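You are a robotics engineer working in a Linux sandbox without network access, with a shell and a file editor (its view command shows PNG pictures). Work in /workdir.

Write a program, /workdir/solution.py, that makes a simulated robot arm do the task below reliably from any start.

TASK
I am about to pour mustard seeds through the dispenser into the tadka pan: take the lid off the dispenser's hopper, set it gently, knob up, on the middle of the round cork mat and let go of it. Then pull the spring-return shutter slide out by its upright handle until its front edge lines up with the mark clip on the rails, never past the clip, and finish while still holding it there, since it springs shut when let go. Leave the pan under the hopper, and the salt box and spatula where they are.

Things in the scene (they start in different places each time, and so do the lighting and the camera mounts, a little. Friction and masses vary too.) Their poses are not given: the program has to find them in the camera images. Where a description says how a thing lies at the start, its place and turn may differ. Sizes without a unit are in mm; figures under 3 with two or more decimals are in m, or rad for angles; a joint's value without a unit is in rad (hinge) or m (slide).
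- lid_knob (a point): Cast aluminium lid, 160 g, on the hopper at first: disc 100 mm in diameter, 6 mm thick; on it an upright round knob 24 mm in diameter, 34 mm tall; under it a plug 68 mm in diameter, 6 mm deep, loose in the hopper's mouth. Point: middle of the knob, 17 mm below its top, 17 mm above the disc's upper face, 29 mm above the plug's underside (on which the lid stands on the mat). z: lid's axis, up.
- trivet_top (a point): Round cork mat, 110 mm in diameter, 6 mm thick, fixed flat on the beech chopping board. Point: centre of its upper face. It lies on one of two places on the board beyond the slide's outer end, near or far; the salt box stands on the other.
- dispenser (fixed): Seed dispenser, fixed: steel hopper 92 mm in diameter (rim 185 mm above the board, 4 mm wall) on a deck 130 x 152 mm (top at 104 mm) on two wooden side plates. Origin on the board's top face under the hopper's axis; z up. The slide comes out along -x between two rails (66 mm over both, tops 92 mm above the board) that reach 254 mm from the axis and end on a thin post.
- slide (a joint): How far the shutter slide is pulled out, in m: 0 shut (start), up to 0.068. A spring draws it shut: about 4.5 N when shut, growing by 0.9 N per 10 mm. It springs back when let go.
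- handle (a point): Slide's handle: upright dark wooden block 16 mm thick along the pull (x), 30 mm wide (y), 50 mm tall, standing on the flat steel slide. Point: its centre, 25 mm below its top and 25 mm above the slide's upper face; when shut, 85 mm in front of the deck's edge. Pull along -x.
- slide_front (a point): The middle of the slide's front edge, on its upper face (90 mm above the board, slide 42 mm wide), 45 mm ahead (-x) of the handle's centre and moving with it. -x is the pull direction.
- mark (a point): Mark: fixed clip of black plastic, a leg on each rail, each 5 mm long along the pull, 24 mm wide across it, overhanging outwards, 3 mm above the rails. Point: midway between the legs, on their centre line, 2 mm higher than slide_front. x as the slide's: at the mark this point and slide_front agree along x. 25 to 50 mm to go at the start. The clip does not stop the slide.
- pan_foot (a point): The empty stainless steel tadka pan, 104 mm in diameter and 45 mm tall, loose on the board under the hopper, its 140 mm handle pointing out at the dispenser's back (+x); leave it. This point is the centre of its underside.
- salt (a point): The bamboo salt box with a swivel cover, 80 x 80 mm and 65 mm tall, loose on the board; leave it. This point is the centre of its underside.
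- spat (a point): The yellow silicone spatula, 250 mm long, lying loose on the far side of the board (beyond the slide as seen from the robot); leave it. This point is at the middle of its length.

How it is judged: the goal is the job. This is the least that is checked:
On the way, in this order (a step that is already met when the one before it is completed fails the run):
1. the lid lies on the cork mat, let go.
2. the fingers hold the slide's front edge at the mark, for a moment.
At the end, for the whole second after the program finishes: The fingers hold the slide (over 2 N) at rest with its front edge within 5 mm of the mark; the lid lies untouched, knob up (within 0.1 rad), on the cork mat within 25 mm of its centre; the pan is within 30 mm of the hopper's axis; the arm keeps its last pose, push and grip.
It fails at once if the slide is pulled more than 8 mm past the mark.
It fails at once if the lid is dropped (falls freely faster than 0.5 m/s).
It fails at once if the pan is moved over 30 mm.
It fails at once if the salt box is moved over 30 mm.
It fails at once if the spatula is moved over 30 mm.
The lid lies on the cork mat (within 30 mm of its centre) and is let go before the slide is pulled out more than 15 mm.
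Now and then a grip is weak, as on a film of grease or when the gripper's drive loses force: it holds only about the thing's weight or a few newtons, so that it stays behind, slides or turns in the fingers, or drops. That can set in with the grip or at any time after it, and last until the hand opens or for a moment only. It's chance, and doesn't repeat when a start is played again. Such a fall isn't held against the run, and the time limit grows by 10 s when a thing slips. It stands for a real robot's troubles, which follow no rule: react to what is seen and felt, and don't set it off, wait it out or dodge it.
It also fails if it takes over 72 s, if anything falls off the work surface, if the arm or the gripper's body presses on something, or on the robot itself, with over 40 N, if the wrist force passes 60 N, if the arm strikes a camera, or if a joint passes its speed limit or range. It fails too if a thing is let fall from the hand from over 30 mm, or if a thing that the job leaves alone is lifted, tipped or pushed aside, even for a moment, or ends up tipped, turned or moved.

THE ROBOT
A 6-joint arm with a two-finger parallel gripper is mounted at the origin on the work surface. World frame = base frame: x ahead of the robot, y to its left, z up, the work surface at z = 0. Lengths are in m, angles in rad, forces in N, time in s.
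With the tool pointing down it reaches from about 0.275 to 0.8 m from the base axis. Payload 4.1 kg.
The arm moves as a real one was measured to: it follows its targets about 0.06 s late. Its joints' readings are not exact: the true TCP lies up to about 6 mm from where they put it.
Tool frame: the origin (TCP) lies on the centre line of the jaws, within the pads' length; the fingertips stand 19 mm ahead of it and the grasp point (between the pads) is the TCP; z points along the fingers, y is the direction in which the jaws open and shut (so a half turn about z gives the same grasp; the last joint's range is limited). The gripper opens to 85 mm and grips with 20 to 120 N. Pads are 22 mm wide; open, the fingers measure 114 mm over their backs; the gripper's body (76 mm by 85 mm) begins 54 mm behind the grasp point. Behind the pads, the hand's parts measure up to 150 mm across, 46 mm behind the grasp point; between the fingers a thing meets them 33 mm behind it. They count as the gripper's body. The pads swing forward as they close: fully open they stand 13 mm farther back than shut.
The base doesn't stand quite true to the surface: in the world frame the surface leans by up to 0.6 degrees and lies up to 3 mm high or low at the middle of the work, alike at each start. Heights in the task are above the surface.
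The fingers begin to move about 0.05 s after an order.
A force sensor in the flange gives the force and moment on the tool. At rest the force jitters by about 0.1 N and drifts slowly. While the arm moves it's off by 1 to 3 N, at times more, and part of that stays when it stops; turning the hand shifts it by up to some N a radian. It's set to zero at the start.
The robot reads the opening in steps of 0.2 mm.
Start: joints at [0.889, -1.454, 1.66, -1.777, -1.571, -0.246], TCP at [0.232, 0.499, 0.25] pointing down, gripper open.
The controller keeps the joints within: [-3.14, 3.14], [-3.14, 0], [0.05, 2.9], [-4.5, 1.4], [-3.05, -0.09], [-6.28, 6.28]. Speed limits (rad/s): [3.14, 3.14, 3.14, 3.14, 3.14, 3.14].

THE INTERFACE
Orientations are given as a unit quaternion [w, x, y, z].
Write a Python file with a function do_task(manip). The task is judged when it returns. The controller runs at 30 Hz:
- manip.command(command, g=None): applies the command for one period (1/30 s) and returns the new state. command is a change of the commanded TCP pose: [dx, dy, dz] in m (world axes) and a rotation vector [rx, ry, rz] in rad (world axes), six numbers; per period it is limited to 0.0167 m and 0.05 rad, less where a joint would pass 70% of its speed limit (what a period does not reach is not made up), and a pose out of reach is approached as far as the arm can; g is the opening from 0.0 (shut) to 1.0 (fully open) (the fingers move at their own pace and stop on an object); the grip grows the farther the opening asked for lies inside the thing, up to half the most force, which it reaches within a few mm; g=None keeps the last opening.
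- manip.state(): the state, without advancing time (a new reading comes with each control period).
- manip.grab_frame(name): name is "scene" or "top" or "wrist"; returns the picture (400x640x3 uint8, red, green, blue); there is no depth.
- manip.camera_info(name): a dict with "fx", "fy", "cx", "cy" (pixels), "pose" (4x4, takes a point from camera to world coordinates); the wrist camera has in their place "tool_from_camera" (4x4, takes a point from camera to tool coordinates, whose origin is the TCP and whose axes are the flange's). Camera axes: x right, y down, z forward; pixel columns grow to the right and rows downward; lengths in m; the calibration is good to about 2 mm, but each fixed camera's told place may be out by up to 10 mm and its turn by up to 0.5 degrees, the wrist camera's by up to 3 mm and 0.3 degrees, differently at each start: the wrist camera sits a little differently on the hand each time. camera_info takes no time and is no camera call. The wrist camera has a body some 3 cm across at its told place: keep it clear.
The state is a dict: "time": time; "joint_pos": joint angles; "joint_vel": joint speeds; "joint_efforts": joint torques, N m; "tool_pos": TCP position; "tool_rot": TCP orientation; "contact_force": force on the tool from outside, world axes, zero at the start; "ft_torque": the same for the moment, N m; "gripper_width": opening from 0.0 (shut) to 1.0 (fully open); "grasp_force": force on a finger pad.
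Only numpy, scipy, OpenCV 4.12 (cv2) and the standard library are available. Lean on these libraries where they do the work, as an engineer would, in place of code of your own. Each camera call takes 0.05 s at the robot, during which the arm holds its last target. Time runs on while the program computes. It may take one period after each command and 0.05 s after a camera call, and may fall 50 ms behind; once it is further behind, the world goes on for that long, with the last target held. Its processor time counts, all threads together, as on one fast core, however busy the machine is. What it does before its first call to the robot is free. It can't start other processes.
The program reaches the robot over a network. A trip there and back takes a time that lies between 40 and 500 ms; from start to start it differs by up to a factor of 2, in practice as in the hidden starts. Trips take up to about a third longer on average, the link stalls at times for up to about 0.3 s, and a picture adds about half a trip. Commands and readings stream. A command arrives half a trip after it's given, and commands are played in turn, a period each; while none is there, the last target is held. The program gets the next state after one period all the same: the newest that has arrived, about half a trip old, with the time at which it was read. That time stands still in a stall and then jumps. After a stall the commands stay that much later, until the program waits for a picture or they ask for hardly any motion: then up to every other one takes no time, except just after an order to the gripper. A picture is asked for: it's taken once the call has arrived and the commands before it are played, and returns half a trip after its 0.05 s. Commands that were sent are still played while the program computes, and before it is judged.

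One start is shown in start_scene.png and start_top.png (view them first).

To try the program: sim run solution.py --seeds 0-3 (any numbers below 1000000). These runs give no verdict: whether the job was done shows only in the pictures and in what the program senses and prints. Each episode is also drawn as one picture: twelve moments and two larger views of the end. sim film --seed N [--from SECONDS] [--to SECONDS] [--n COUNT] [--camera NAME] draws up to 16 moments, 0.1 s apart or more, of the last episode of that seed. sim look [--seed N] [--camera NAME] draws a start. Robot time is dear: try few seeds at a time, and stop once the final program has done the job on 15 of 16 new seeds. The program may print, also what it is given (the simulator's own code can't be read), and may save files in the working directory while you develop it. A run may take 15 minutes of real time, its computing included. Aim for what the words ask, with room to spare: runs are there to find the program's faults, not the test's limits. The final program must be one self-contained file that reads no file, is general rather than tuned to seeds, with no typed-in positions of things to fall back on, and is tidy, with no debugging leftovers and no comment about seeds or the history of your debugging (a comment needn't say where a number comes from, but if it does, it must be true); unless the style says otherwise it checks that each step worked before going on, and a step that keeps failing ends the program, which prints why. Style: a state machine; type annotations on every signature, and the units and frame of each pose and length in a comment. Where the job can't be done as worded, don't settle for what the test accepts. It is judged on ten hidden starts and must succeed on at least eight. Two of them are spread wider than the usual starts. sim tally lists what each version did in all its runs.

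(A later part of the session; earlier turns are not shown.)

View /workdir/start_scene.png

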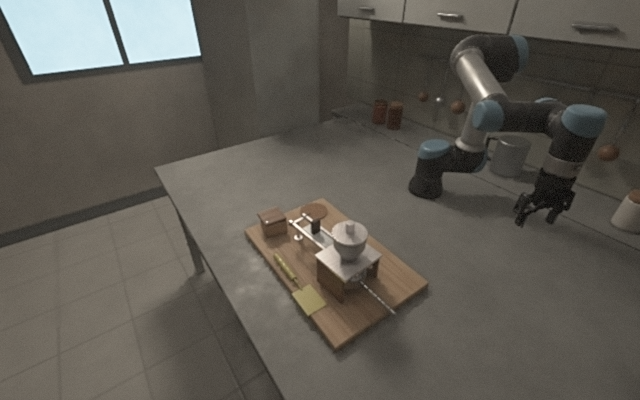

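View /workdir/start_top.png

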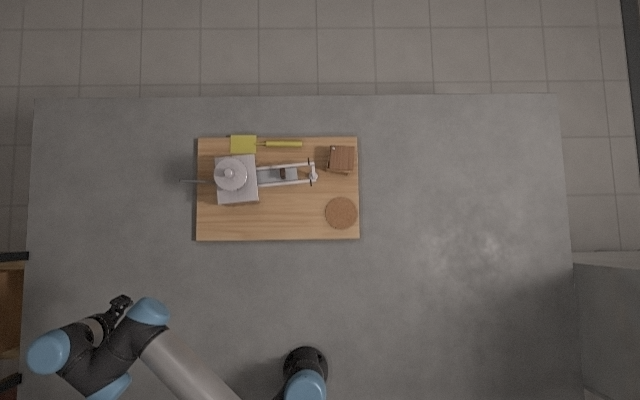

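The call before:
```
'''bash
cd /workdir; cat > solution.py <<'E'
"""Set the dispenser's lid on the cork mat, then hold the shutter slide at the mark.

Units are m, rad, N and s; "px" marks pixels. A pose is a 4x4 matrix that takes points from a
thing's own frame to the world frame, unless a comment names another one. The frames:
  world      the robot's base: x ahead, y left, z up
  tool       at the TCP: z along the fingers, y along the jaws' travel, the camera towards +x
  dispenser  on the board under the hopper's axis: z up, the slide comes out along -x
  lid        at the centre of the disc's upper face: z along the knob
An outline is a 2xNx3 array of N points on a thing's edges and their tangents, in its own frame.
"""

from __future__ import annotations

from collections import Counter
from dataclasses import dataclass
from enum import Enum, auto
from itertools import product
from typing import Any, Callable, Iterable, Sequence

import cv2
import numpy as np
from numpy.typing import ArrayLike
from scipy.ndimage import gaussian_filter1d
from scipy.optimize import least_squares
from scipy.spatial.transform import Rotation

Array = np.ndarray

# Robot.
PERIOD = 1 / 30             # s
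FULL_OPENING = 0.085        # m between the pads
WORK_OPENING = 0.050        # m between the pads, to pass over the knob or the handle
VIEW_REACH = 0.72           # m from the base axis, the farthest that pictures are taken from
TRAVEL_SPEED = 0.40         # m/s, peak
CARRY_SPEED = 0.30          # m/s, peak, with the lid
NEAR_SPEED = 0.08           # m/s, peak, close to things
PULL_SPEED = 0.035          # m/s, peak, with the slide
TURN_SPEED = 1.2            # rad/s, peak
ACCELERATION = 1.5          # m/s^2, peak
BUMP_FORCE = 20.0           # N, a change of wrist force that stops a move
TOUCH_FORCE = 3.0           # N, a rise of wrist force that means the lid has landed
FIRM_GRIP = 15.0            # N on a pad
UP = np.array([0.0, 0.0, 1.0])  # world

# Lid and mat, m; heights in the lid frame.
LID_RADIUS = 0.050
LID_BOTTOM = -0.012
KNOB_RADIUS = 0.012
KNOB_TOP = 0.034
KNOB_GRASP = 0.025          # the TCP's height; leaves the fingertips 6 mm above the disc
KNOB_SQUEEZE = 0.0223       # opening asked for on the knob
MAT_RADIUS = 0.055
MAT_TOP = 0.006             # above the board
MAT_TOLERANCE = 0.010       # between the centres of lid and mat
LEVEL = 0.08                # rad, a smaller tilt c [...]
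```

```text
p1_0 [0.56 0.09 0.02] 1.0582424402236938 [545.06 254.37  20.  ] 0.055116891860961914
1.0566349029541016 [535.78 259.04  20.  ] 71.00000000000001
[535.98 262.    24.16] 70.97788938530461 [0.84, 0.84, 0.84, 0.84, 0.84] 0.09768199920654297
lid_hi (array([536.35, 259.16, 211.2 ]), 0.032) [(0.95, 0.59)] 0.02
lid_lo (array([535.86, 259.19, 212.35]), 0.027) [(0.86, 0.5), (0.42, 0.41), (0.29, 0.19), (0.3, 0.25), (0.17, 0.22), (0.88, 0.53), (0.82, 0.16), (0.59, 0.59), (0.88, 0.53), (0.86, 0.56), (0.86, 0.53), (0.86, 0.53), (0.42, 0.44), (0.39, 0.38), (0.59, 0.25), (0.66, 0.16), (0.86, 0.53)] 0.23
h_lo [530.73 262.19  25.4 ] 71.6476395790838 [0.68, 0.8, 0.67, 0.8, 0.52] -0.19460000000000002 -0.22270000000000317
[(array([-7.66, -2.12, -0.13]), 0.21), (array([-0.98,  2.16, -2.13]), 0.68), (array([-2.38,  3.05,  0.42]), 0.81), (array([-2.09, -2.81, -0.17]), 0.1), (array([-0.97,  2.16, -2.15]), 0.68), (array([-2.37,  3.05,  0.4 ]), 0.81), (array([ 5.35, -2.76,  0.14]), 0.07), (array([ 4.08,  1.23, -5.47]), 0.38), (array([-0.25,  2.65,  1.23]), 0.64)]
p1_1 [0.58 0.02 0.02] 1.383954405784607 [562.87 138.22  20.  ] 0.05123138427734375
1.1604797840118408 [559.61 141.49  20.  ] 95.0
[558.83 144.73  23.74] 95.36877721944965 [0.93, 0.93, 0.93, 0.93, 0.93] 0.09196925163269043
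lid_hi (array([560.78, 146.31, 213.6 ]), 0.015) [(0.89, 0.59), (0.89, 0.59), (0.29, 0.16), (0.24, 0.16), (0.21, 0.12), (0.89, 0.62), (0.9, 0.62), (0.89, 0.62), (0.89, 0.62), (0.89, 0.59), (0.89, 0.59), (0.89, 0.62), (0.89, 0.62), (0.85, 0.44), (0.79, 0.28), (0.82, 0.34), (0.88, 0.56)] 0.24
lid_lo (array([560.79, 146.29, 213.48]), 0.02) [(0.94, 0.5), (0.76, 0.44), (0.26, 0.25), (0.2, 0.31), (0.2, 0.16), (0.93, 0.5), (0.94, 0.5), (0.94, 0.56), (0.76, 0.5), (0.94, 0.5), (0.94, 0.53), (0.11, 0.59), (0.7, 0.09), (0.65, 0.28), (0.62, 0.31), (0.53, 0.09), (0.95, 0.44)] 0.23
h_lo [555.59 145.34  20.26] 95.05391334292669 [0.72, 0.73, 0.72, 0.72, 0.57] -0.1945 -0.23400000000000193
[(array([-2.54,  1.26, -2.25]), 0.65), (array([-3.74,  1.77,  0.11]), 0.65), (array([-3.74,  1.77,  0.11]), 0.65), (array([ 2.44, -1.98,  1.46]), 0.08), (array([-1.6 ,  1.8 ,  0.37]), 0.63), (array([-1.6 ,  1.8 ,  0.37]), 0.63), (array([ 4.19, -2.57, -3.39]), 0.11), (array([-1.61,  1.8 ,  0.38]), 0.63), (array([-1.6 ,  1.8 ,  0.38]), 0.63)]
p1_2 [0.61 0.09 0.02] 1.4116473197937012 [622.04 232.87  20.  ] 0.04884028434753418
1.0188891887664795 [620.7  241.01  20.  ] 80.0
[620.72 243.71  24.74] 80.48253558355657 [0.89, 0.9, 0.82, 0.91, 0.91] 0.09375905990600586
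lid_hi (array([623.36, 244.77, 208.93]), 0.104) [(0.81, 0.53), (0.35, 0.5), (0.29, 0.16), (0.31, 0.28), (0.3, 0.34), (0.8, 0.41), (0.75, 0.47), (0.84, 0.53), (0.84, 0.56), (0.78, 0.41), (0.79, 0.44), (0.33, 0.5), (0.35, 0.34), (0.36, 0.25), (0.36, 0.41), (0.38, 0.41), (0.34, 0.38)] 0.23
lid_lo (array([623.67, 245.19, 209.16]), 0.118) [(0.85, 0.53), (0.29, 0.38), (0.21, 0.19), (0.28, 0.41), (0.18, 0.16), (0.85, 0.56), (0.85, 0.5), (0.89, 0.47), (0.93, 0.53), (0.94, 0.44), (0.89, 0.5), (0.29, 0.41), (0.3, 0.22), (0.33, 0.25), (0.31, 0.47), (0.28, 0.25), (0.31, 0.25)] 0.23
h_lo [617.61 247.21  24.12] 80.5755204683256 [0.89, 0.89, 0.7, 0.89, 0.52] -0.19330000000000003 -0.24350000000000088
[(array([-10.47,  -4.72,  12.13]), 0.51), (array([-3.77,  1.18, -0.02]), 0.77), (array([-3.76,  1.18, -0.03]), 0.77), (array([-0.7 , -4.92,  2.16]), 0.12), (array([-1.55,  0.77,  0.82]), 0.64), (array([-1.55,  0.77,  0.82]), 0.64), (array([ 3.95, -0.81, -6.71]), 0.35), (array([-1.55,  0.77,  0.82]), 0.64), (array([-1.55,  0.77,  0.82]), 0.64)]
p2_0 [0.61 0.09 0.02] 1.4116473197937012 [622.04 232.87  20.  ] 0.04971718788146973
0.8286842703819275 [620.7  243.01  20.  ] 80.0
[620.25 247.36  14.03] 80.68200378624708 [0.84, 0.84, 0.84, 0.7, 0.79] 0.08677196502685547
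lid2 (array([623.82, 248.51, 208.85]), 0.015) [(0.82, 0.56), (0.29, 0.16), (0.25, 0.38), (0.28, 0.22), (0.84, 0.53), (0.81, 0.5), (0.88, 0.34), (0.86, 0.31), (0.88, 0.41), (0.84, 0.53), (0.29, 0.19), (0.3, 0.16), (0.33, 0.12), (0.32, 0.12), (0.29, 0.12), (0.23, 0.25)] 0.2
pregrip (array([624.61, 250.2 , 207.08]), 0.136) [(0.3, 0.25), (0.64, 0.59), (0.28, 0.57), (0.26, 0.43), (0.26, 0.25), (0.35, 0.0), (0.32, 0.0), (0.5, 0.09), (0.42, 0.25), (0.38, 0.56), (0.33, 0.0), (0.66, 0.62), (0.72, 0.31), (0.54, 0.72), (0.54, 0.66), (0.63, 0.41), (0.66, 0.59)] 0.2
lift (array([-0.19, -0.76, 26.64]), 0.047) [(0.66, 0.86)]
hover (array([-1.12, -1.23, 26.45]), 0.018) [(0.84, 0.71)]
down (array([-0.27, -1.33, 25.5 ]), 0.021) [(0.79, 0.71)]
h_lo [621.1  247.53  19.98] 80.8341897561735 [0.85, 0.84, 0.75, 0.84, 0.73] -0.1935 -0.24350000000000088
[(array([-2.3 ,  0.34, -2.61]), 0.65), (array([-3.73,  1.24, -0.06]), 0.74), (array([-3.73,  1.25, -0.07]), 0.73), (array([-1.39, -4.68,  1.04]), 0.08), (array([-1.52,  0.82,  0.84]), 0.62), (array([-1.52,  0.82,  0.84]), 0.62), (array([ 5.4 , -1.21, -9.14]), 0.37), (array([ 4.  , -0.58,  3.85]), 0.3), (array([-1.52,  0.82,  0.83]), 0.63)]
h_hi (array([ 524.49, -109.35,   39.01]), 0.015) [(1.0, 0.53), (0.75, 0.38), (1.0, 0.5), (1.0, 0.47), (0.54, 0.34), (1.0, 0.47), (1.0, 0.44), (1.0, 0.53), (1.0, 0.53), (1.0, 0.56), (1.0, 0.56), (0.76, 0.16), (0.75, 0.38), (0.75, 0.38), (0.74, 0.38), (0.74, 0.38), (0.71, 0.12)] 0.23
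h_hi (array([534.58, -96.67,  43.97]), 0.635) [(0.62, 0.5), (0.69, 0.22), (0.75, 0.38), (0.76, 0.22), (0.7, 0.22), (0.66, 0.28), (0.78, 0.19), (0.74, 0.19), (0.7, 0.25), (0.65, 0.38), (0.59, 0.38), (0.74, 0.38), (0.75, 0.41), (0.6, 0.38), (0.59, 0.41), (0.68, 0.06), (0.79, 0.06)] 0.45
h_hi False [(0.38, 0.0), (0.32, 0.0), (0.31, 0.15), (0.9, 0.0), (0.41, 0.0), (0.44, 0.0), (0.49, 0.0), (0.44, 0.0), (0.39, 0.0), (0.42, 0.0), (0.42, 0.0), (0.36, 0.0), (0.38, 0.0), (0.35, 0.12), (0.27, 0.0), (0.19, 0.0), (0.24, 0.0)] 0.2
h_hi False [(0.34, 0.21), (0.27, 0.0), (0.61, 0.12), (0.53, 0.19), (0.49, 0.31), (0.27, 0.16), (0.28, 0.22), (0.38, 0.21), (0.35, 0.2), (0.2, 0.17), (0.29, 0.16), (0.33, 0.24), (0.25, 0.0), (0.25, 0.0), (0.28, 0.0), (0.31, 0.0), (0.32, 0.25)] 0.44
mat False [(0.21, 0.0), (0.15, 0.17), (0.0, 0.0), (0.12, 0.17), (0.16, 0.0), (0.23, 0.0), (0.28, 0.0), (0.31, 0.0), (0.15, 0.0), (0.22, 0.0), (0.23, 0.0), (0.11, 0.24), (0.15, 0.21), (0.14, 0.18), (0.16, 0.24), (0.18, 0.32), (0.16, 0.21)] 0.2
mat False [(0.24, 0.19), (0.27, 0.04), (0.22, 0.78), (0.26, 0.0), (0.14, 0.09), (0.2, 0.19), (0.35, 0.22), (0.21, 0.12), (0.09, 0.12), (0.1, 0.19), (0.3, 0.19), (0.19, 0.04), (0.23, 0.26), (0.13, 0.07), (0.06, 0.12), (0.12, 0.16), (0.2, 0.16)] 0.44
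```

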